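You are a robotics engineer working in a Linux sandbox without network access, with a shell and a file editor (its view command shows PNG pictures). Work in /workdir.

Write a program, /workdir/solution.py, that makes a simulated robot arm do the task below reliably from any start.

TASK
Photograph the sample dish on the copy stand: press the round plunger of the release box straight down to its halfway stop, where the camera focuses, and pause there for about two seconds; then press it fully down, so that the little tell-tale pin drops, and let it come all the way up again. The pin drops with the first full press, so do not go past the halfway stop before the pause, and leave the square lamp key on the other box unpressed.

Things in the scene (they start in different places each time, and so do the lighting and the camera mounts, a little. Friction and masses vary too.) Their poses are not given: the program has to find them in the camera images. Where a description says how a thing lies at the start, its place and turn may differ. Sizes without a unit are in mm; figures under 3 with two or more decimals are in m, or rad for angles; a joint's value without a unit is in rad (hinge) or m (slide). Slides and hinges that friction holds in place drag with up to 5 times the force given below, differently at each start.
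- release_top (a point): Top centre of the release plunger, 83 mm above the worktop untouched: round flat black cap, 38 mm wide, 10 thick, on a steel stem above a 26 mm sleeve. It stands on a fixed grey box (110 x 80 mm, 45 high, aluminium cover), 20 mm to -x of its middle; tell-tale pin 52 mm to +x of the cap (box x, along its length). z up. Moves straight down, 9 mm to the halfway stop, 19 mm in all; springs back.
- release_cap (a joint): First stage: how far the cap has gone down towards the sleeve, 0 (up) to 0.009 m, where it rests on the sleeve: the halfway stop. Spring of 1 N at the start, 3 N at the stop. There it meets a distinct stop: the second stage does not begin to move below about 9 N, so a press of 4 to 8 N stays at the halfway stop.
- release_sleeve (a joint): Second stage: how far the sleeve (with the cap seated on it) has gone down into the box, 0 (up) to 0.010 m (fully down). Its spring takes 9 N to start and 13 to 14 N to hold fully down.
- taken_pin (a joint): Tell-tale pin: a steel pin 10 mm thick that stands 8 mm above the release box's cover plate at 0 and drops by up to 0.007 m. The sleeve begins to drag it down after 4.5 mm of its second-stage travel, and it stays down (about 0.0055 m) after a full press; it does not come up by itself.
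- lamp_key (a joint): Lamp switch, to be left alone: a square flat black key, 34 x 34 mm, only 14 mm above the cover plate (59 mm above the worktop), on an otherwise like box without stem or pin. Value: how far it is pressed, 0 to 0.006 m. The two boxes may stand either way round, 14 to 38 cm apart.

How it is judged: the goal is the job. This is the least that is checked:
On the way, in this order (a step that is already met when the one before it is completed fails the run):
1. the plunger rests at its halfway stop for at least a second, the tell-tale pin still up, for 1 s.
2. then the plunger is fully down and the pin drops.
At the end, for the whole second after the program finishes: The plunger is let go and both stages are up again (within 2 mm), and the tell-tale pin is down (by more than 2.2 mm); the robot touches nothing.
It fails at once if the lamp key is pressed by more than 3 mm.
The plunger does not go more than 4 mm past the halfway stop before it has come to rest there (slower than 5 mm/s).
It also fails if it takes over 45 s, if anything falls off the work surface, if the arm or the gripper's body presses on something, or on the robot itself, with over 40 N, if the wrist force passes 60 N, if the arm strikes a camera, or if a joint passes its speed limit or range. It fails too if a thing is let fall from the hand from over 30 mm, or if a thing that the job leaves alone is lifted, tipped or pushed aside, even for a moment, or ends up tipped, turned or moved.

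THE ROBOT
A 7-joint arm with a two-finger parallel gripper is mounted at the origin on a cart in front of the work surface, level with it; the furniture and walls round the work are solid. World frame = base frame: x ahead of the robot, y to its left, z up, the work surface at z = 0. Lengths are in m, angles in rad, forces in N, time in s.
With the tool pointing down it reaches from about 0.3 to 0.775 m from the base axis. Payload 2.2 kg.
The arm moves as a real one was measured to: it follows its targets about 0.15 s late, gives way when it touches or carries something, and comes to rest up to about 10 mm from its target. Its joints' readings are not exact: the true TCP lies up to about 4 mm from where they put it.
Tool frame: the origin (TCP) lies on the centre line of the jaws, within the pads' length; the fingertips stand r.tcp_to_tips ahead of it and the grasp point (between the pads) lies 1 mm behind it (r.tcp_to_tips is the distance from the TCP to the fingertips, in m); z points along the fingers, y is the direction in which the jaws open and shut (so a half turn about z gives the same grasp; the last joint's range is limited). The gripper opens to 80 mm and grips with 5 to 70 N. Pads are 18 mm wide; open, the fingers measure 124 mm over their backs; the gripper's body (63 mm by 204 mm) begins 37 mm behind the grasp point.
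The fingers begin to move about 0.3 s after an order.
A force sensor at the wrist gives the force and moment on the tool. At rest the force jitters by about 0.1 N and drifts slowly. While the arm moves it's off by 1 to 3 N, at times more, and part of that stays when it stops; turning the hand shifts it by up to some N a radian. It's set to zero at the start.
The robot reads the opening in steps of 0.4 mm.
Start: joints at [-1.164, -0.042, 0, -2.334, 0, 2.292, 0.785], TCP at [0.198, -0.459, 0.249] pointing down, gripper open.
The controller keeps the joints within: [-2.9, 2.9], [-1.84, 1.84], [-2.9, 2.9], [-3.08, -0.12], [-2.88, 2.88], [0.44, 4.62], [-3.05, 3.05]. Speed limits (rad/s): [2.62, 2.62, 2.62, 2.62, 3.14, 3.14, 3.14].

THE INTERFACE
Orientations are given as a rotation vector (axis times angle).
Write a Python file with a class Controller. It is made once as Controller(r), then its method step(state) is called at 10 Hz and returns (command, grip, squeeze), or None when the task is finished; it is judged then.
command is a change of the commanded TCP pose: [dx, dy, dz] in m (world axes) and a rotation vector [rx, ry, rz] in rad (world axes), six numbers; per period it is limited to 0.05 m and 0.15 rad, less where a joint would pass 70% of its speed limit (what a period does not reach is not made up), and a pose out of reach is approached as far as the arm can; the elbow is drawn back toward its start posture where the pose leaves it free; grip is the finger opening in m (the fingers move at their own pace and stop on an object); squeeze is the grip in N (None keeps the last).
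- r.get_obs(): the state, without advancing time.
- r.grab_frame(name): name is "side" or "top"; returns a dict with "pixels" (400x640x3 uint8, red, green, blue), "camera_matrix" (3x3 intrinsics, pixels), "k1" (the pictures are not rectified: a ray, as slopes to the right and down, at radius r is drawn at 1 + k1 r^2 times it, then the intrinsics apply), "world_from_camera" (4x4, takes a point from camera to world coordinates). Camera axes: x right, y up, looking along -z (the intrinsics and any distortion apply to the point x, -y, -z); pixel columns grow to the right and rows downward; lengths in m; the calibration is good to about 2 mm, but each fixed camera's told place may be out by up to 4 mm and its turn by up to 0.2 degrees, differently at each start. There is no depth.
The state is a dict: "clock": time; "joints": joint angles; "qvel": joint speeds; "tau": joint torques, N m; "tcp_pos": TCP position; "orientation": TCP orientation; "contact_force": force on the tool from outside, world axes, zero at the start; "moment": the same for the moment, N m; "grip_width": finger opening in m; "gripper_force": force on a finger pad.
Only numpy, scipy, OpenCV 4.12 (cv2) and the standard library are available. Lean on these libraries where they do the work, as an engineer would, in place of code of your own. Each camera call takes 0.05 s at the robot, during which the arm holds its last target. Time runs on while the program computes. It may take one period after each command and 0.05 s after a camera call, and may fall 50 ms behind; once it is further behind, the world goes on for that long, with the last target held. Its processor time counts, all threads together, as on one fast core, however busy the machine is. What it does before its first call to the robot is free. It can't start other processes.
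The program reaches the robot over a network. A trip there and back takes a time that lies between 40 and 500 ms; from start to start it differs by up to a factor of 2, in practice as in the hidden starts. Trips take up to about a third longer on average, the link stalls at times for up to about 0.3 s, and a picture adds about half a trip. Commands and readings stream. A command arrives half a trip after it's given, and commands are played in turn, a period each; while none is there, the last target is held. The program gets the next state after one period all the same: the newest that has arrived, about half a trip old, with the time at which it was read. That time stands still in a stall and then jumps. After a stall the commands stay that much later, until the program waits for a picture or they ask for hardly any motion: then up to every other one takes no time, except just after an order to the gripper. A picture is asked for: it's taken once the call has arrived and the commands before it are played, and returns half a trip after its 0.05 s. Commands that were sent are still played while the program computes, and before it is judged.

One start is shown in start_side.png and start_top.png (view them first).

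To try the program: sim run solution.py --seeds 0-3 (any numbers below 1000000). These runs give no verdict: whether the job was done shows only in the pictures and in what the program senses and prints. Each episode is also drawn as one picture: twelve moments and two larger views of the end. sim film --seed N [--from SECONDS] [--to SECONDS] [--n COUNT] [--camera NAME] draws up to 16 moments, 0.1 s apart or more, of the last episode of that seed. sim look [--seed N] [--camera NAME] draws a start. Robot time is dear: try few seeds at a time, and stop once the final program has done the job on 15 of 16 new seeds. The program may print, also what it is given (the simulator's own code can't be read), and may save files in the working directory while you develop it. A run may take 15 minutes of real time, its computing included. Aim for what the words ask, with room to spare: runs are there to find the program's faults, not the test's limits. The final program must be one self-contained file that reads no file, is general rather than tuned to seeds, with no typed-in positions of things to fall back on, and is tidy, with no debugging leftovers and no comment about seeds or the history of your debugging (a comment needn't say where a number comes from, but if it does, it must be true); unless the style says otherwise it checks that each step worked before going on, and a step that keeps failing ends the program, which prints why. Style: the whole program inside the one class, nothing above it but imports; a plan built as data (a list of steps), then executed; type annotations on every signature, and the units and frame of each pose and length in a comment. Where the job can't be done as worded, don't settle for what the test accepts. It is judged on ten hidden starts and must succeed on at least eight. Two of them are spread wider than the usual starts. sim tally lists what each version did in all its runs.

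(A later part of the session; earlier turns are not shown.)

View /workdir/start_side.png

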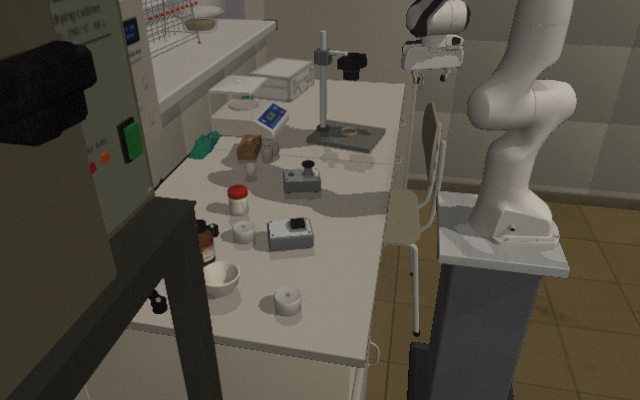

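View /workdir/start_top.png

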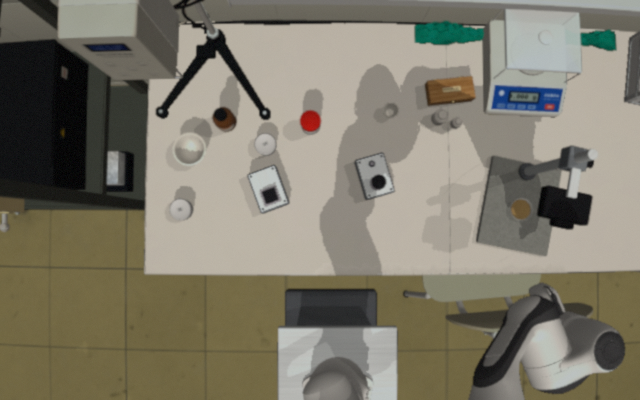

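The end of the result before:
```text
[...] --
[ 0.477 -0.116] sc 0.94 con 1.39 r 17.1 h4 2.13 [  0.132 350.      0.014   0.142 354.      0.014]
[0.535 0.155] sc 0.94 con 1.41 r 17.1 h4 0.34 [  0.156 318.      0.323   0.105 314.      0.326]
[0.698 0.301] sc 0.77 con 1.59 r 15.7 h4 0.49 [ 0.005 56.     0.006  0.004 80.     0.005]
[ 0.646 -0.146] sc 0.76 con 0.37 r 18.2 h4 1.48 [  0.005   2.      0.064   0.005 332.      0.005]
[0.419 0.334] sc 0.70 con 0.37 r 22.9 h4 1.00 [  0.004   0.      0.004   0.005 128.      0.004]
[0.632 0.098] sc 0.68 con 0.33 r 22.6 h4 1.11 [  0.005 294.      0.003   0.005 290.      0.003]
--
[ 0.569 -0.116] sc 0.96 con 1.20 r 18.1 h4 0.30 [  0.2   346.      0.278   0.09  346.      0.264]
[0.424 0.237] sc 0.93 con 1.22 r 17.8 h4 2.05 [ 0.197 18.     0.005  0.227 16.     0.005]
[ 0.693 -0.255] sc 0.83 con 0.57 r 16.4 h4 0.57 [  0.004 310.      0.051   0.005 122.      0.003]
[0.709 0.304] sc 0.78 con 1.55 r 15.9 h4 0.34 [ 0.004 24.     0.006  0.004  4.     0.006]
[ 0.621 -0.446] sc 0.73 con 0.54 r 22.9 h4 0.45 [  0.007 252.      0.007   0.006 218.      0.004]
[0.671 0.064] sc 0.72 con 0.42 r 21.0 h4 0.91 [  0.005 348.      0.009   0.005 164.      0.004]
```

```bash
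cd /workdir; cat > vision.txt <<'E'
    # ------------------------------------------------------------------ vision

    @staticmethod
    def project(frame: dict, xy: np.ndarray, z: float) -> np.ndarray:
        """Pixel (column, row) of world points xy[..., 2] at height z (m)."""
        pose, k = frame["world_from_camera"], frame["camera_matrix"]
        world = np.concatenate([xy, np.full(xy.shape[:-1] + (1,), z)], axis=-1)
        cam = (world - pose[:3, 3]) @ pose[:3, :3]
        slope = cam[..., :2] * [1.0, -1.0] / -cam[..., 2:]
        slope *= 1.0 + frame["k1"] * (slope ** 2).sum(axis=-1, keepdims=True)
        return (slope @ k[:2, :2].T + k[:2, 2]).astype(np.float32)

    def sample(self, frame: dict, image: np.ndarray, xy: np.ndarray, z: float) -> np.ndarray:
        """Values of image at a 2-D array of world points xy at height z (m)."""
        return cv2.remap(image, self.project(frame, xy, z), None, cv2.INTER_LINEAR,
                         borderMode=cv2.BORDER_REPLICATE)
E
cat > probe.py <<'E'
import numpy as np, cv2, pickle, os
from scipy import ndimage
from scipy.spatial.transform import Rotation as Rot
class Controller:
#V
    def __init__(s,r):
        s.r=r; s.g=s.run(); s.log=[]
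    def find(s):
        f=s.r.grab_frame('top');samp=s.sample
        G=np.log(f['pixels'].max(2).astype('f4')+20)
        BH=cv2.morphologyEx(G,cv2.MORPH_BLACKHAT,np.ones((5,5),'u1'))
        h=.002;grid=np.stack(np.meshgrid(np.arange(.2,.85,h),np.arange(-.6,.6,h),indexing='ij'),-1)
        o=np.arange(-15,16)*h;R=np.hypot(*np.meshgrid(o,o))
        sc=cv2.matchTemplate(samp(f,G,grid,.083),np.clip((R-.019)/.005+.5,0,1).astype('f4'),cv2.TM_CCOEFF_NORMED)
        pk=sorted(np.argwhere((sc==ndimage.maximum_filter(sc,15))&(sc>.55)),key=lambda p:-sc[tuple(p)])[:2]
        out=[]
        for p in pk:
            c=grid[p[0]+15,p[1]+15].copy()
            a=np.linspace(0,2*np.pi,48,endpoint=False);u=np.c_[np.cos(a),np.sin(a)];rr=np.arange(.010,.030,.0005)
            for it in range(2):
                pr=samp(f,G,c+u[:,None]*rr[None,:,None],.083)
                e=rr[ndimage.gaussian_filter1d(pr,3,axis=1,order=1).argmax(1)]
                h=np.fft.rfft(e)/len(e);c+=2*np.array([h[1].real,-h[1].imag])
            out.append((abs(h[4]),tuple(c)))
        return np.array(min(out)[1])
    def go(s,p,R,n):
        p0,R0=s.p.copy(),s.R
        for i in range(1,n+1):
            t=i/n;t=t*t*(3-2*t) if s.smooth else t
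            q=p0+(p-p0)*t;Q=Rot.from_rotvec((R*R0.inv()).as_rotvec()*t)*R0
            c=np.r_[q-s.p,(Q*s.R.inv()).as_rotvec()];s.p,s.R=q,Q
            yield c
    def wait(s,n):
        for i in range(n): yield np.zeros(6)
    def run(s):
        s.smooth=True
        c=s.find();print(c)
        s.p=s.st['tcp_pos'].copy();s.R=Rot.from_rotvec(s.st['orientation'])
        R=Rot.from_euler('xz',[np.pi,np.arctan2(c[1],c[0])])
        yield from s.go(np.r_[s.p[:2]*.85,.38],s.R,10)
        yield from s.go(np.r_[c,.36],R,25)
        yield from s.go(np.r_[c,.115],R,15)
        yield from s.wait(12)
        e=np.r_[c,.115]-s.st['tcp_pos'];print(e)
        yield from s.go(s.p+e*[1,1,0],R,5)
        yield from s.wait(12);print(np.r_[c,.115]-s.st['tcp_pos'])
        f0=s.st['contact_force'][2];s.smooth=False
        while s.st['contact_force'][2]-f0<20 and s.p[2]>.02:
            yield from s.go(s.p-[0,0,.0004],R,1)
        yield from s.wait(15)
        yield from s.go(np.r_[s.p[:2],.12],R,30)
        yield from s.wait(10)
    def step(s,st):
        s.st=st;c=next(s.g,None)
        if c is None:
            pickle.dump(s.log,open('data/probe%.0f.pkl'%(1e3*s.p[1]),'wb'));return None
        s.log.append(np.r_[st['clock'],s.p,st['tcp_pos'],st['contact_force'],st['moment'],st['grip_width']])
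        return c,0.,20.
E
sed -i -e '/^#V/{r vision.txt' -e 'd}' probe.py; sim run probe.py --seeds 0-2
cat > plot.py <<'E'
import pickle,glob,sys,numpy as np
np.set_printoptions(precision=2,suppress=True,linewidth=200,threshold=99999)
for f in sorted(glob.glob('data/probe*')):
    L=np.array(pickle.load(open(f,'rb')));print(f)
    L[:,1:7]*=1e3
    print(L[44::3,[0,1,2,3,4,5,6,7,8,9,13]])
E
python3 plot.py; python3 -c "import matplotlib"
```

```text
seed 0: ran (32.01 s)
  peaks (forces smoothed over 0.04 s; joint_speed as a share of its limit): {'wrist_N': 22.12, 'joint_speed': 0.36}
  printed:
    [0.58337274 0.2416954 ]
    [0.00282265 0.00399881 0.00231923]
    [0.00035795 0.00027566 0.00117862]
seed 1: ran (31.51 s, 0.17 s of it while the program computed)
  peaks (forces smoothed over 0.04 s; joint_speed as a share of its limit): {'wrist_N': 21.62, 'joint_speed': 0.24}
  printed:
    [ 0.52666373 -0.08988268]
    [0.00441494 0.00078002 0.00078669]
    [ 0.00090075  0.00066849 -0.00106561]
seed 2: ran (31.62 s, 0.12 s of it while the program computed)
  peaks (forces smoothed over 0.04 s; joint_speed as a share of its limit): {'wrist_N': 22.31, 'joint_speed': 0.27}
  printed:
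    [0.46042521 0.1579382 ]
    [0.00370575 0.00371472 0.00082039]
    [ 0.00030358  0.00093794 -0.00100193]
seed 0 drawn, picture: /workdir/pics/film_15_0.png
seed 1 drawn, picture: /workdir/pics/film_15_1.png
seed 2 drawn, picture: /workdir/pics/film_15_2.png
3 run
data/probe-89.pkl
[[  4.71 526.66 -89.88 178.52 521.27 -89.14 262.42   1.94  -1.09  -0.29   0.  ]
 [  5.01 526.66 -89.88 126.91 519.79 -89.24 191.15  -0.31   1.15   0.5    0.  ]
 [  5.31 526.66 -89.88 115.   520.29 -89.24 134.59  -0.16   1.22  -0.64   0.  ]
 [  5.61 526.66 -89.88 115.   521.49 -89.39 114.61   0.36   1.52  -0.04   0.  ]
 [  5.91 526.66 -89.88 115.   522.15 -89.74 114.59   0.41   1.58  -0.22   0.  ]
 [  6.19 526.66 -89.88 115.   522.18 -90.23 114.36   0.64   1.52  -0.18   0.  ]
 [  6.51 527.12 -89.8  115.   522.25 -90.66 114.21   0.81   1.35   0.02   0.  ]
 [  6.81 530.62 -89.18 115.   522.42 -91.   114.18   0.63   1.72  -0.36   0.  ]
 [  7.11 531.08 -89.1  115.   524.91 -90.68 115.78   0.58   2.04   0.3    0.  ]
 [  7.41 531.08 -89.1  115.   525.74 -90.67 116.26   0.51   1.08   0.15   0.  ]
 [  7.7  531.08 -89.1  115.   525.71 -90.63 116.15   0.67   1.15  -0.06   0.  ]
 [  8.01 531.08 -89.1  115.   525.74 -90.58 116.09   0.47   1.43   0.1    0.  ]
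 [  8.3  531.08 -89.1  114.2  525.77 -90.54 116.05   0.57   1.37   0.19   0.  ]
 [  8.6  531.08 -89.1  113.   525.76 -90.51 115.99   0.46   1.6   -0.07   0.  ]
 [  8.91 531.08 -89.1  111.8  525.74 -90.48 115.93   0.47   1.27  -0.16   0.  ]
 [  9.21 531.08 -89.1  110.6  525.36 -90.38 114.99   0.53   1.28   0.27   0.  ]
 [  9.51 531.08 -89.1  109.4  524.91 -90.27 113.84   0.52   1.31  -0.06   0.  ]
 [  9.81 531.08 -89.1  108.2  524.79 -90.18 112.7    0.79   1.21   0.33   0.  ]
 [ 10.11 531.08 -89.1  107.   524.79 -90.17 111.5    0.42   1.45   0.41   0.  ]
 [ 10.41 531.08 -89.1  105.8  524.76 -90.13 110.31   0.75   1.45   0.08   0.  ]
 [ 10.69 531.08 -89.1  104.6  524.74 -90.1  109.19   0.72   1.17  -0.02   0.  ]
 [ 11.01 531.08 -89.1  103.4  524.72 -90.07 107.94   0.53   1.27  -0.16   0.  ]
 [ 11.29 531.08 -89.1  102.2  524.69 -90.04 106.82   1.02   1.31   0.12   0.  ]
 [ 11.59 531.08 -89.1  101.   524.67 -90.   105.64   0.49   1.15  -0.02   0.  ]
 [ 11.91 531.08 -89.1   99.8  524.62 -89.97 104.37   0.66   1.44   0.21   0.  ]
 [ 12.21 531.08 -89.1   98.6  524.59 -89.96 103.2    0.62   1.54   0.18   0.  ]
 [ 12.51 531.08 -89.1   97.4  524.55 -89.95 102.02   0.54   1.4    0.44   0.  ]
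 [ 12.8  531.08 -89.1   96.2  524.51 -89.93 100.87   0.78   1.42   0.32   0.  ]
 [ 13.11 531.08 -89.1   95.   524.46 -89.9   99.64   0.65   1.72   0.32   0.  ]
 [ 13.41 531.08 -89.1   93.8  524.41 -89.88  98.47   0.63   1.14  -0.15   0.  ]
 [ 13.69 531.08 -89.1   92.6  524.36 -89.87  97.35   0.87   1.34  -0.02   0.  ]
 [ 14.   531.08 -89.1   91.4  524.3  -89.85  96.13   0.82   1.4    0.06   0.  ]
 [ 14.3  531.08 -89.1   90.2  524.27 -89.82  94.97   0.82   1.42   0.07   0.  ]
 [ 14.61 531.08 -89.1   89.   524.2  -89.8   93.74   0.5    1.54   0.12   0.  ]
 [ 14.91 531.08 -89.1   87.8  524.18 -89.78  92.73   0.25   1.44   0.81   0.  ]
 [ 15.21 531.08 -89.1   86.6  524.16 -89.79  92.23   0.21   1.18   0.64   0.  ]
 [ 15.5  531.08 -89.1   85.4  524.16 -89.78  91.18   0.51   1.29   0.92   0.  ]
 [ 15.81 531.08 -89.1   84.2  524.17 -89.78  90.28   0.44   1.66   1.24   0.  ]
 [ 16.11 531.08 -89.1   83.   524.16 -89.79  89.38  -0.04   0.82   1.38   0.  ]
 [ 16.4  531.08 -89.1   81.8  524.17 -89.8   88.4    0.35   1.26   1.64   0.  ]
 [ 16.7  531.08 -89.1   80.6  524.16 -89.78  87.44  -0.11   1.45   1.91   0.  ]
 [ 17.01 531.08 -89.1   79.4  524.16 -89.78  86.42   0.05   1.29   2.19   0.  ]
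 [ 17.31 531.08 -89.1   78.2  524.16 -89.8   85.45   0.19   1.48   2.09   0.  ]
 [ 17.61 531.08 -89.1   77.   524.17 -89.79  84.48  -0.36   1.55   2.66   0.  ]
 [ 17.91 531.08 -89.1   75.8  524.2  -89.79  83.66  -0.62   1.56   4.08   0.  ]
 [ 18.21 531.08 -89.1   74.6  524.17 -89.78  83.61  -0.95   1.76   4.27   0.  ]
 [ 18.5  531.08 -89.1   73.4  524.16 -89.79  83.56  -1.14   1.59   5.83   0.  ]
 [ 18.81 531.08 -89.1   72.2  524.16 -89.78  83.51  -1.38   1.69   6.87   0.  ]
 [ 19.11 531.08 -89.1   71.   524.17 -89.76  83.46  -2.14   1.53   8.15   0.  ]
 [ 19.41 531.08 -89.1   69.8  524.16 -89.77  82.95  -1.8    1.72   8.58   0.  ]
 [ 19.7  531.08 -89.1   68.6  524.15 -89.76  82.05  -2.05   1.4    9.03   0.  ]
 [ 20.01 531.08 -89.1   67.4  524.15 -89.77  81.19  -2.09   1.78   9.1    0.  ]
 [ 20.31 531.08 -89.1   66.2  524.14 -89.76  80.34  -2.17   1.64   9.33   0.  ]
 [ 20.61 531.08 -89.1   65.   524.13 -89.77  79.49  -2.32   1.45   9.69   0.  ]
 [ 20.91 531.08 -89.1   63.8  524.11 -89.78  78.82  -2.82   1.4   11.03   0.  ]
 [ 21.21 531.08 -89.1   62.6  524.09 -89.77  78.73  -2.83   1.63  12.05   0.  ]
 [ 21.51 531.08 -89.1   61.4  524.07 -89.8   78.59  -3.19   1.55  12.54   0.  ]
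 [ 21.81 531.08 -89.1   60.2  524.07 -89.79  77.69  -3.05   1.49  13.37   0.  ]
 [ 22.11 531.08 -89.1   59.   524.07 -89.79  76.88  -3.02   2.    13.19   0.  ]
 [ 22.4  531.08 -89.1   57.8  524.04 -89.8   76.03  -3.41   2.01  13.73   0.  ]
 [ 22.69 531.08 -89.1   56.6  524.03 -89.79  75.2   -3.04   1.52  14.35   0.  ]
 [ 23.01 531.08 -89.1   55.4  524.03 -89.79  74.32  -2.99   1.86  14.61   0.  ]
 [ 23.3  531.08 -89.1   54.2  524.02 -89.8   73.5   -3.22   2.09  14.76   0.  ]
 [ 23.6  531.08 -89.1   53.   524.02 -89.78  73.09  -3.85   1.91  16.23   0.  ]
 [ 23.89 531.08 -89.1   51.8  524.02 -89.79  73.05  -3.88   1.98  17.09   0.  ]
 [ 24.21 531.08 -89.1   50.6  524.02 -89.78  73.01  -4.52   1.98  18.29   0.  ]
 [ 24.51 531.08 -89.1   49.4  524.   -89.77  72.94  -4.68   2.26  19.49   0.  ]
 [ 24.81 531.08 -89.1   49.4  524.   -89.76  72.9   -4.97   2.25  20.82   0.  ]
 [ 25.11 531.08 -89.1   49.4  524.   -89.77  72.89  -5.21   2.16  20.86   0.  ]
 [ 25.41 531.08 -89.1   49.4  524.   -89.76  72.89  -5.31   2.17  20.63   0.  ]
 [ 25.7  531.08 -89.1   49.4  524.   -89.76  72.89  -5.25   2.12  20.88   0.  ]
 [ 26.   531.08 -89.1   49.4  524.   -89.77  72.89  -5.33   2.27  20.93   0.  ]
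 [ 26.3  531.08 -89.1   56.46 524.   -89.77  72.9   -5.36   2.21  20.97   0.  ]
 [ 26.6  531.08 -89.1   63.52 524.11 -89.8   72.97  -6.63   2.53  20.3    0.  ]
 [ 26.8  531.08 -89.1   70.58 524.23 -89.81  73.09  -7.56   2.37  18.25   0.  ]
 [ 27.21 531.08 -89.1   77.64 524.54 -89.84  73.76  -8.64   2.7   11.99   0.  ]
 [ 27.49 531.08 -89.1   84.7  524.64 -89.86  77.16  -9.93   3.07  10.71   0.  ]
 [ 27.81 531.08 -89.1   91.76 524.97 -89.92  83.09  -8.7    2.74   8.82   0.  ]
 [ 28.1  531.08 -89.1   98.82 528.25 -90.46  86.02  -1.07   2.05   2.35   0.  ]
 [ 28.4  531.08 -89.1  105.88 531.27 -91.02  91.63  -0.17   1.26   0.73   0.  ]
 [ 28.71 531.08 -89.1  112.94 532.93 -91.42  97.64   0.47   1.16  -0.19   0.  ]
 [ 29.01 531.08 -89.1  120.   533.28 -91.63 105.01   1.15   1.76   0.24   0.  ]
 [ 29.3  531.08 -89.1  120.   533.42 -91.74 111.79   0.39   1.2   -0.26   0.  ]
 [ 29.61 531.08 -89.1  120.   533.3  -91.72 115.86   0.89   1.32   0.17   0.  ]
 [ 29.91 531.08 -89.1  120.   533.19 -91.7  115.8    0.88   1.36   0.23   0.  ]]
data/probe162.pkl
[[  4.75 460.43 157.94 178.52 455.12 155.01 288.8    0.68   0.47   0.43   0.  ]
 [  5.08 460.43 157.94 126.91 453.69 154.1  209.68   0.09   0.59  -2.23   0.  ]
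 [  5.37 460.43 157.94 115.   453.73 153.92 150.25  -0.54   1.42  -1.65   0.  ]
 [  5.68 460.43 157.94 115.   454.85 154.49 115.41   0.33   0.32  -1.04   0.  ]
 [  5.98 460.43 157.94 115.   456.15 155.03 114.76  -0.29   0.72   0.14   0.  ]
 [  6.28 460.43 157.94 115.   456.43 154.54 114.4   -0.27   0.63  -0.09   0.  ]
 [  6.58 460.81 158.32 115.   456.72 154.22 114.18  -0.02   0.4   -0.27   0.  ]
 [  6.88 463.75 161.27 115.   456.97 153.93 114.    -0.04   0.52   0.01   0.  ]
 [  7.18 464.13 161.65 115.   458.74 155.44 115.24  -0.26   0.59   0.22   0.  ]
 [  7.47 464.13 161.65 115.   460.16 156.96 116.31  -0.24   0.74   0.09   0.  ]
 [  7.77 464.13 161.65 115.   460.11 156.84 116.12  -0.32   0.74  -0.26   0.  ]
 [  8.08 464.13 161.65 115.   460.1  156.97 116.04  -0.42   0.83   0.11   0.  ]
 [  8.38 464.13 161.65 114.2  460.11 157.04 115.97  -0.51   0.44   0.16   0.  ]
 [  8.65 464.13 161.65 113.   460.1  157.08 115.91  -0.01   0.61  -0.15   0.  ]
 [  8.96 464.13 161.65 111.8  460.04 157.1  115.82  -0.36   0.71   0.05   0.  ]
 [  9.25 464.13 161.65 110.6  459.89 157.08 115.5   -0.01   0.64  -0.1    0.  ]
 [  9.57 464.13 161.65 109.4  459.32 156.94 114.19   0.15   0.69   0.03   0.  ]
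 [  9.88 464.13 161.65 108.2  459.12 156.92 113.09  -0.33   0.48  -0.14   0.  ]
 [ 10.17 464.13 161.65 107.   459.1  156.95 112.14  -0.22   0.6    0.15   0.  ]
 [ 10.47 464.13 161.65 105.8  459.04 157.   110.89  -0.31   0.56  -0.07   0.  ]
 [ 10.78 464.13 161.65 104.6  459.01 157.01 109.69  -0.05   0.85   0.09   0.  ]
 [ 11.07 464.13 161.65 103.4  458.97 157.05 108.5    0.05   0.55   0.18   0.  ]
 [ 11.38 464.13 161.65 102.2  458.93 157.05 107.32  -0.25   0.38  -0.05   0.  ]
 [ 11.68 464.13 161.65 101.   458.89 157.04 106.14  -0.58   0.38   0.14   0.  ]
 [ 11.97 464.13 161.65  99.8  458.85 157.06 104.95   0.24   0.66   0.28   0.  ]
 [ 12.28 464.13 161.65  98.6  458.8  157.06 103.77  -0.17   0.31   0.15   0.  ]
 [ 12.57 464.13 161.65  97.4  458.76 157.06 102.62   0.17   0.5   -0.29   0.  ]
 [ 12.88 464.13 161.65  96.2  458.71 157.06 101.38  -0.18   0.74   0.18   0.  ]
 [ 13.18 464.13 161.65  95.   458.65 157.06 100.22  -0.13   0.47   0.06   0.  ]
 [ 13.48 464.13 161.65  93.8  458.59 157.06  99.    -0.27   0.42   0.15   0.  ]
 [ 13.78 464.13 161.65  92.6  458.55 157.05  97.84   0.     0.57  -0.11   0.  ]
 [ 14.07 464.13 161.65  91.4  458.48 157.04  96.68   0.06   0.56   0.15   0.  ]
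 [ 14.38 464.13 161.65  90.2  458.41 157.03  95.46  -0.04   0.59  -0.08   0.  ]
 [ 14.68 464.13 161.65  89.   458.35 157.03  94.29  -0.05   0.67   0.03   0.  ]
 [ 14.98 464.13 161.65  87.8  458.34 157.05  93.12  -0.46   0.59   0.16   0.  ]
 [ 15.27 464.13 161.65  86.6  458.36 157.06  92.47  -0.6    0.58   0.82   0.  ]
 [ 15.58 464.13 161.65  85.4  458.33 157.07  91.56  -0.5    0.71   1.14   0.  ]
 [ 15.86 464.13 161.65  84.2  458.34 157.05  90.64  -0.65   0.67   1.39   0.  ]
 [ 16.18 464.13 161.65  83.   458.34 157.07  89.62  -0.84   0.64   1.46   0.  ]
 [ 16.48 464.13 161.65  81.8  458.34 157.06  88.59  -0.61   0.46   1.81   0.  ]
 [ 16.77 464.13 161.65  80.6  458.35 157.06  87.64  -0.73   0.36   1.69   0.  ]
 [ 17.07 464.13 161.65  79.4  458.35 157.05  86.65  -0.39   0.36   2.12   0.  ]
 [ 17.38 464.13 161.65  78.2  458.35 157.07  85.7   -0.86   0.71   2.36   0.  ]
 [ 17.68 464.13 161.65  77.   458.35 157.06  84.68  -0.93   0.27   2.13   0.  ]
 [ 17.98 464.13 161.65  75.8  458.35 157.07  83.7   -0.95   0.42   2.82   0.  ]
 [ 18.27 464.13 161.65  74.6  458.39 157.08  83.45  -1.5    0.21   4.27   0.  ]
 [ 18.58 464.13 161.65  73.4  458.38 157.08  83.39  -1.82  -0.02   5.57   0.  ]
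 [ 18.86 464.13 161.65  72.2  458.37 157.09  83.33  -2.12  -0.05   6.78   0.  ]
 [ 19.18 464.13 161.65  71.   458.38 157.1   83.27  -2.66  -0.24   7.97   0.  ]
 [ 19.48 464.13 161.65  69.8  458.37 157.1   82.87  -2.92  -0.22   8.34   0.  ]
 [ 19.77 464.13 161.65  68.6  458.37 157.1   81.95  -2.57  -0.24   9.     0.  ]
 [ 20.08 464.13 161.65  67.4  458.36 157.09  81.06  -2.76  -0.31   9.1    0.  ]
 [ 20.36 464.13 161.65  66.2  458.36 157.09  80.28  -3.05  -0.54   9.58   0.  ]
 [ 20.68 464.13 161.65  65.   458.34 157.08  79.37  -2.9   -0.3    9.62   0.  ]
 [ 20.98 464.13 161.65  63.8  458.34 157.09  78.63  -3.17  -0.84  10.64   0.  ]
 [ 21.27 464.13 161.65  62.6  458.33 157.09  78.16  -3.34  -0.27  10.98   0.  ]
 [ 21.58 464.13 161.65  61.4  458.32 157.07  77.19  -3.49  -0.73  11.24   0.  ]
 [ 21.86 464.13 161.65  60.2  458.31 157.08  76.43  -3.03  -0.75  11.95   0.  ]
 [ 22.18 464.13 161.65  59.   458.3  157.08  75.5   -3.38  -0.64  12.24   0.  ]
 [ 22.48 464.13 161.65  57.8  458.29 157.06  74.64  -3.09  -0.86  12.19   0.  ]
 [ 22.77 464.13 161.65  56.6  458.29 157.07  73.83  -3.38  -1.24  13.     0.  ]
 [ 23.07 464.13 161.65  55.4  458.3  157.05  72.99  -3.76  -0.83  14.28   0.  ]
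 [ 23.38 464.13 161.65  54.2  458.29 157.07  72.97  -3.98  -1.06  14.85   0.  ]
 [ 23.68 464.13 161.65  53.   458.29 157.07  72.92  -4.26  -0.97  16.28   0.  ]
 [ 23.98 464.13 161.65  51.8  458.3  157.07  72.88  -4.94  -1.5   17.45   0.  ]
 [ 24.24 464.13 161.65  50.6  458.3  157.08  72.83  -5.29  -1.43  18.66   0.  ]
 [ 24.58 464.13 161.65  49.8  458.3  157.07  72.77  -5.7   -1.94  20.25   0.  ]
 [ 24.88 464.13 161.65  49.8  458.31 157.07  72.73  -6.07  -1.93  21.6    0.  ]
 [ 25.06 464.13 161.65  49.8  458.31 157.07  72.72  -6.25  -2.02  21.68   0.  ]
 [ 25.45 464.13 161.65  49.8  458.3  157.08  72.71  -6.34  -1.86  21.49   0.  ]
 [ 25.77 464.13 161.65  49.8  458.3  157.08  72.72  -6.25  -1.91  21.51   0.  ]
 [ 26.08 464.13 161.65  52.14 458.31 157.08  72.72  -6.38  -2.22  21.72   0.  ]
 [ 26.37 464.13 161.65  59.16 458.31 157.07  72.72  -6.33  -2.03  21.33   0.  ]
 [ 26.68 464.13 161.65  66.18 458.38 157.1   72.76  -7.14  -2.26  21.07   0.  ]
 [ 26.98 464.13 161.65  73.2  458.54 157.16  72.99  -8.18  -2.56  16.49   0.  ]
 [ 27.27 464.13 161.65  80.22 458.81 157.23  73.51  -9.4   -2.84  12.07   0.  ]
 [ 27.58 464.13 161.65  87.24 458.88 157.27  77.84  -9.13  -2.85   9.6    0.  ]
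 [ 27.88 464.13 161.65  94.26 460.66 157.91  83.69  -2.55  -0.44   3.28   0.  ]
 [ 28.18 464.13 161.65 101.28 463.48 158.84  86.21  -2.19  -0.11   2.14   0.  ]
 [ 28.46 464.13 161.65 108.3  465.35 159.38  91.99  -0.42   0.53   0.81   0.  ]
 [ 28.77 464.13 161.65 115.32 466.48 159.58  98.38  -0.31   0.95  -0.16   0.  ]
 [ 29.07 464.13 161.65 120.   466.85 159.6  105.61   0.2    0.2   -0.15   0.  ]
 [ 29.38 464.13 161.65 120.   467.04 159.59 112.77  -0.06   0.25   0.03   0.  ]
 [ 29.68 464.13 161.65 120.   466.87 159.57 115.71  -0.49   0.69  -0.22   0.  ]
 [ 29.98 464.13 161.65 120.   466.81 159.54 115.68  -0.14   0.57  -0.26   0.  ]]
data/probe246.pkl
[[  4.59 583.37 241.7  178.52 578.04 239.11 287.59  -1.81  -1.77  -1.12   0.  ]
 [  4.92 583.37 241.7  126.91 577.17 238.28 208.97  -2.18  -1.82   0.39   0.  ]
 [  5.22 583.37 241.7  115.   576.72 237.94 146.17  -1.58  -3.1   -0.33   0.  ]
 [  5.52 583.37 241.7  115.   577.89 238.37 115.3   -3.32  -2.34  -0.09   0.  ]
 [  5.82 583.37 241.7  115.   579.29 238.08 113.84  -2.48  -1.77   0.1    0.  ]
 [  6.11 583.37 241.7  115.   580.19 237.42 113.19  -2.72  -1.79   0.22   0.  ]
 [  6.42 583.67 242.11 115.   580.55 237.7  112.68  -2.91  -1.58  -0.28   0.  ]
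 [  6.69 585.9  245.28 115.   580.8  237.88 112.32  -2.55  -1.67   0.19   0.  ]
 [  7.   586.2  245.69 115.   581.76 239.57 113.17  -2.81  -1.44   0.16   0.  ]
 [  7.31 586.2  245.69 115.   582.76 241.56 114.29  -2.52  -1.64  -0.12   0.  ]
 [  7.62 586.2  245.69 115.   582.91 241.3  114.03  -2.72  -1.67   0.06   0.  ]
 [  7.92 586.2  245.69 115.   582.95 241.42 113.89  -2.72  -1.29  -0.01   0.  ]
 [  8.21 586.2  245.69 114.2  583.04 241.41 113.79  -2.67  -1.61   0.17   0.  ]
 [  8.52 586.2  245.69 113.   583.05 241.43 113.67  -2.81  -1.71  -0.18   0.  ]
 [  8.81 586.2  245.69 111.8  582.98 241.37 113.49  -2.62  -1.85   0.07   0.  ]
 [  9.12 586.2  245.69 110.6  582.91 241.33 113.32  -2.7   -1.94  -0.14   0.  ]
 [  9.41 586.2  245.69 109.4  582.88 241.3  113.23  -2.77  -1.65   0.15   0.  ]
 [  9.72 586.2  245.69 108.2  582.76 241.25 112.88  -2.9   -1.89  -0.11   0.  ]
 [ 10.02 586.2  245.69 107.   582.33 241.07 111.59  -3.06  -1.74  -0.01   0.  ]
 [ 10.31 586.2  245.69 105.8  582.07 240.99 110.56  -2.69  -2.11  -0.15   0.  ]
 [ 10.62 586.2  245.69 104.6  582.03 240.98 109.29  -2.65  -1.88   0.22   0.  ]
 [ 10.92 586.2  245.69 103.4  582.01 240.99 108.12  -2.48  -1.85   0.12   0.  ]
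 [ 11.21 586.2  245.69 102.2  581.97 240.98 106.94  -2.83  -1.5   -0.23   0.  ]
 [ 11.52 586.2  245.69 101.   581.95 240.98 105.73  -2.86  -1.78  -0.07   0.  ]
 [ 11.82 586.2  245.69  99.8  581.91 240.98 104.53  -2.67  -2.    -0.16   0.  ]
 [ 12.12 586.2  245.69  98.6  581.88 240.98 103.35  -2.41  -1.76  -0.03   0.  ]
 [ 12.42 586.2  245.69  97.4  581.85 240.97 102.16  -3.04  -1.48  -0.18   0.  ]
 [ 12.69 586.2  245.69  96.2  581.8  240.97 101.07  -2.81  -1.82   0.02   0.  ]
 [ 13.02 586.2  245.69  95.   581.75 240.94  99.76  -2.29  -1.86   0.05   0.  ]
 [ 13.32 586.2  245.69  93.8  581.72 240.93  98.58  -2.44  -2.12   0.03   0.  ]
 [ 13.62 586.2  245.69  92.6  581.67 240.93  97.39  -2.81  -1.56  -0.02   0.  ]
 [ 13.92 586.2  245.69  91.4  581.63 240.93  96.21  -3.07  -1.83   0.04   0.  ]
 [ 14.2  586.2  245.69  90.2  581.58 240.9   95.09  -2.62  -1.56   0.09   0.  ]
 [ 14.51 586.2  245.69  89.   581.54 240.88  93.87  -2.7   -1.49   0.46   0.  ]
 [ 14.81 586.2  245.69  87.8  581.53 240.89  93.35  -2.7   -1.76   0.86   0.  ]
 [ 15.12 586.2  245.69  86.6  581.53 240.87  92.39  -2.93  -1.9    0.98   0.  ]
 [ 15.41 586.2  245.69  85.4  581.52 240.89  91.47  -2.87  -2.17   1.6    0.  ]
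 [ 15.71 586.2  245.69  84.2  581.52 240.88  90.51  -2.68  -1.74   1.7    0.  ]
 [ 16.02 586.2  245.69  83.   581.51 240.89  89.53  -3.03  -1.84   1.62   0.  ]
 [ 16.3  586.2  245.69  81.8  581.49 240.89  88.61  -2.76  -2.12   1.66   0.  ]
 [ 16.62 586.2  245.69  80.6  581.5  240.88  87.61  -2.95  -1.98   2.15   0.  ]
 [ 16.91 586.2  245.69  79.4  581.5  240.88  86.69  -2.64  -1.92   2.33   0.  ]
 [ 17.19 586.2  245.69  78.2  581.49 240.87  85.78  -2.87  -2.04   2.63   0.  ]
 [ 17.52 586.2  245.69  77.   581.49 240.86  84.74  -2.99  -1.79   2.53   0.  ]
 [ 17.8  586.2  245.69  75.8  581.51 240.89  84.26  -3.57  -1.87   3.79   0.  ]
 [ 18.12 586.2  245.69  74.6  581.49 240.88  84.2   -3.43  -2.1    4.6    0.  ]
 [ 18.42 586.2  245.69  73.4  581.47 240.89  84.13  -3.83  -2.36   5.54   0.  ]
 [ 18.71 586.2  245.69  72.2  581.48 240.9   84.09  -4.13  -2.35   6.92   0.  ]
 [ 19.01 586.2  245.69  71.   581.46 240.91  84.03  -4.54  -2.62   7.6    0.  ]
 [ 19.32 586.2  245.69  69.8  581.47 240.88  83.68  -4.52  -2.73   8.26   0.  ]
 [ 19.61 586.2  245.69  68.6  581.45 240.89  82.74  -4.39  -2.41   8.55   0.  ]
 [ 19.91 586.2  245.69  67.4  581.45 240.88  81.94  -4.56  -2.73   9.13   0.  ]
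 [ 20.22 586.2  245.69  66.2  581.44 240.88  81.07  -4.69  -2.63   9.71   0.  ]
 [ 20.51 586.2  245.69  65.   581.44 240.88  80.26  -4.49  -2.62   9.71   0.  ]
 [ 20.82 586.2  245.69  63.8  581.44 240.87  79.41  -4.53  -2.64  10.26   0.  ]
 [ 21.12 586.2  245.69  62.6  581.42 240.88  79.29  -5.01  -2.51  11.17   0.  ]
 [ 21.4  586.2  245.69  61.4  581.38 240.86  79.17  -5.11  -2.67  12.49   0.  ]
 [ 21.72 586.2  245.69  60.2  581.36 240.87  78.91  -5.06  -2.9   13.14   0.  ]
 [ 22.02 586.2  245.69  59.   581.35 240.88  77.95  -5.28  -2.9   13.41   0.  ]
 [ 22.15 586.2  245.69  57.8  581.36 240.86  77.61  -5.71  -2.78  13.42   0.  ]
 [ 22.62 586.2  245.69  56.6  581.35 240.87  76.68  -5.55  -2.98  14.11   0.  ]
 [ 22.92 586.2  245.69  55.4  581.34 240.86  75.81  -5.45  -2.89  14.48   0.  ]
 [ 23.2  586.2  245.69  54.2  581.32 240.85  75.05  -5.75  -2.93  14.67   0.  ]
 [ 23.51 586.2  245.69  53.   581.34 240.86  74.19  -5.49  -2.79  14.97   0.  ]
 [ 23.81 586.2  245.69  51.8  581.34 240.85  73.6   -6.21  -3.27  16.09   0.  ]
 [ 24.06 586.2  245.69  50.6  581.32 240.85  73.57  -6.15  -3.42  16.59   0.  ]
 [ 24.42 586.2  245.69  49.4  581.31 240.85  73.51  -6.38  -3.38  17.91   0.  ]
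 [ 24.72 586.2  245.69  48.2  581.3  240.85  73.46  -6.69  -3.64  18.68   0.  ]
 [ 25.02 586.2  245.69  47.4  581.29 240.84  73.4   -6.98  -3.41  20.14   0.  ]
 [ 25.29 586.2  245.69  47.4  581.29 240.84  73.36  -7.05  -3.84  21.26   0.  ]
 [ 25.61 586.2  245.69  47.4  581.28 240.85  73.32  -7.23  -3.93  21.62   0.  ]
 [ 25.91 586.2  245.69  47.4  581.28 240.84  73.32  -7.48  -3.9   21.7    0.  ]
 [ 26.22 586.2  245.69  47.4  581.28 240.84  73.32  -7.5   -3.82  21.5    0.  ]
 [ 26.5  586.2  245.69  49.82 581.28 240.85  73.33  -7.39  -3.86  21.78   0.  ]
 [ 26.8  586.2  245.69  57.08 581.29 240.85  73.32  -7.47  -4.17  21.47   0.  ]
 [ 26.92 586.2  245.69  64.34 581.32 240.86  73.36  -7.75  -4.07  21.39   0.  ]
 [ 27.41 586.2  245.69  71.6  581.53 240.94  73.63  -9.31  -4.86  17.38   0.  ]
 [ 27.72 586.2  245.69  78.86 581.76 241.02  74.22  -9.72  -4.68  11.86   0.  ]
 [ 28.02 586.2  245.69  86.12 581.96 241.1   77.75 -11.65  -5.35  10.65   0.  ]
 [ 28.32 586.2  245.69  93.38 582.21 241.21  83.38 -10.69  -4.48   8.45   0.  ]
 [ 28.42 586.2  245.69 100.64 582.93 241.53  84.78  -5.44  -2.48   3.28   0.  ]
 [ 28.91 586.2  245.69 107.9  586.3  242.87  91.14  -3.95  -2.17   1.31   0.  ]
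 [ 29.21 586.2  245.69 115.16 588.26 243.57  96.27  -2.59  -2.32  -0.19   0.  ]
 [ 29.5  586.2  245.69 120.   589.32 243.9  103.18  -3.03  -0.78   0.13   0.  ]
 [ 29.8  586.2  245.69 120.   589.5  243.93 110.57  -2.96  -1.28   0.01   0.  ]
 [ 30.11 586.2  245.69 120.   589.45 243.91 116.2   -2.77  -2.03   0.14   0.  ]
 [ 30.42 586.2  245.69 120.   589.27 243.85 116.13  -2.5   -1.7   -0.08   0.  ]]
Traceback (most recent call last):
  File "<string>", line 1, in <module>
    import matplotlib
ModuleNotFoundError: No module named 'matplotlib'
```

View /workdir/pics/film_15_0.png

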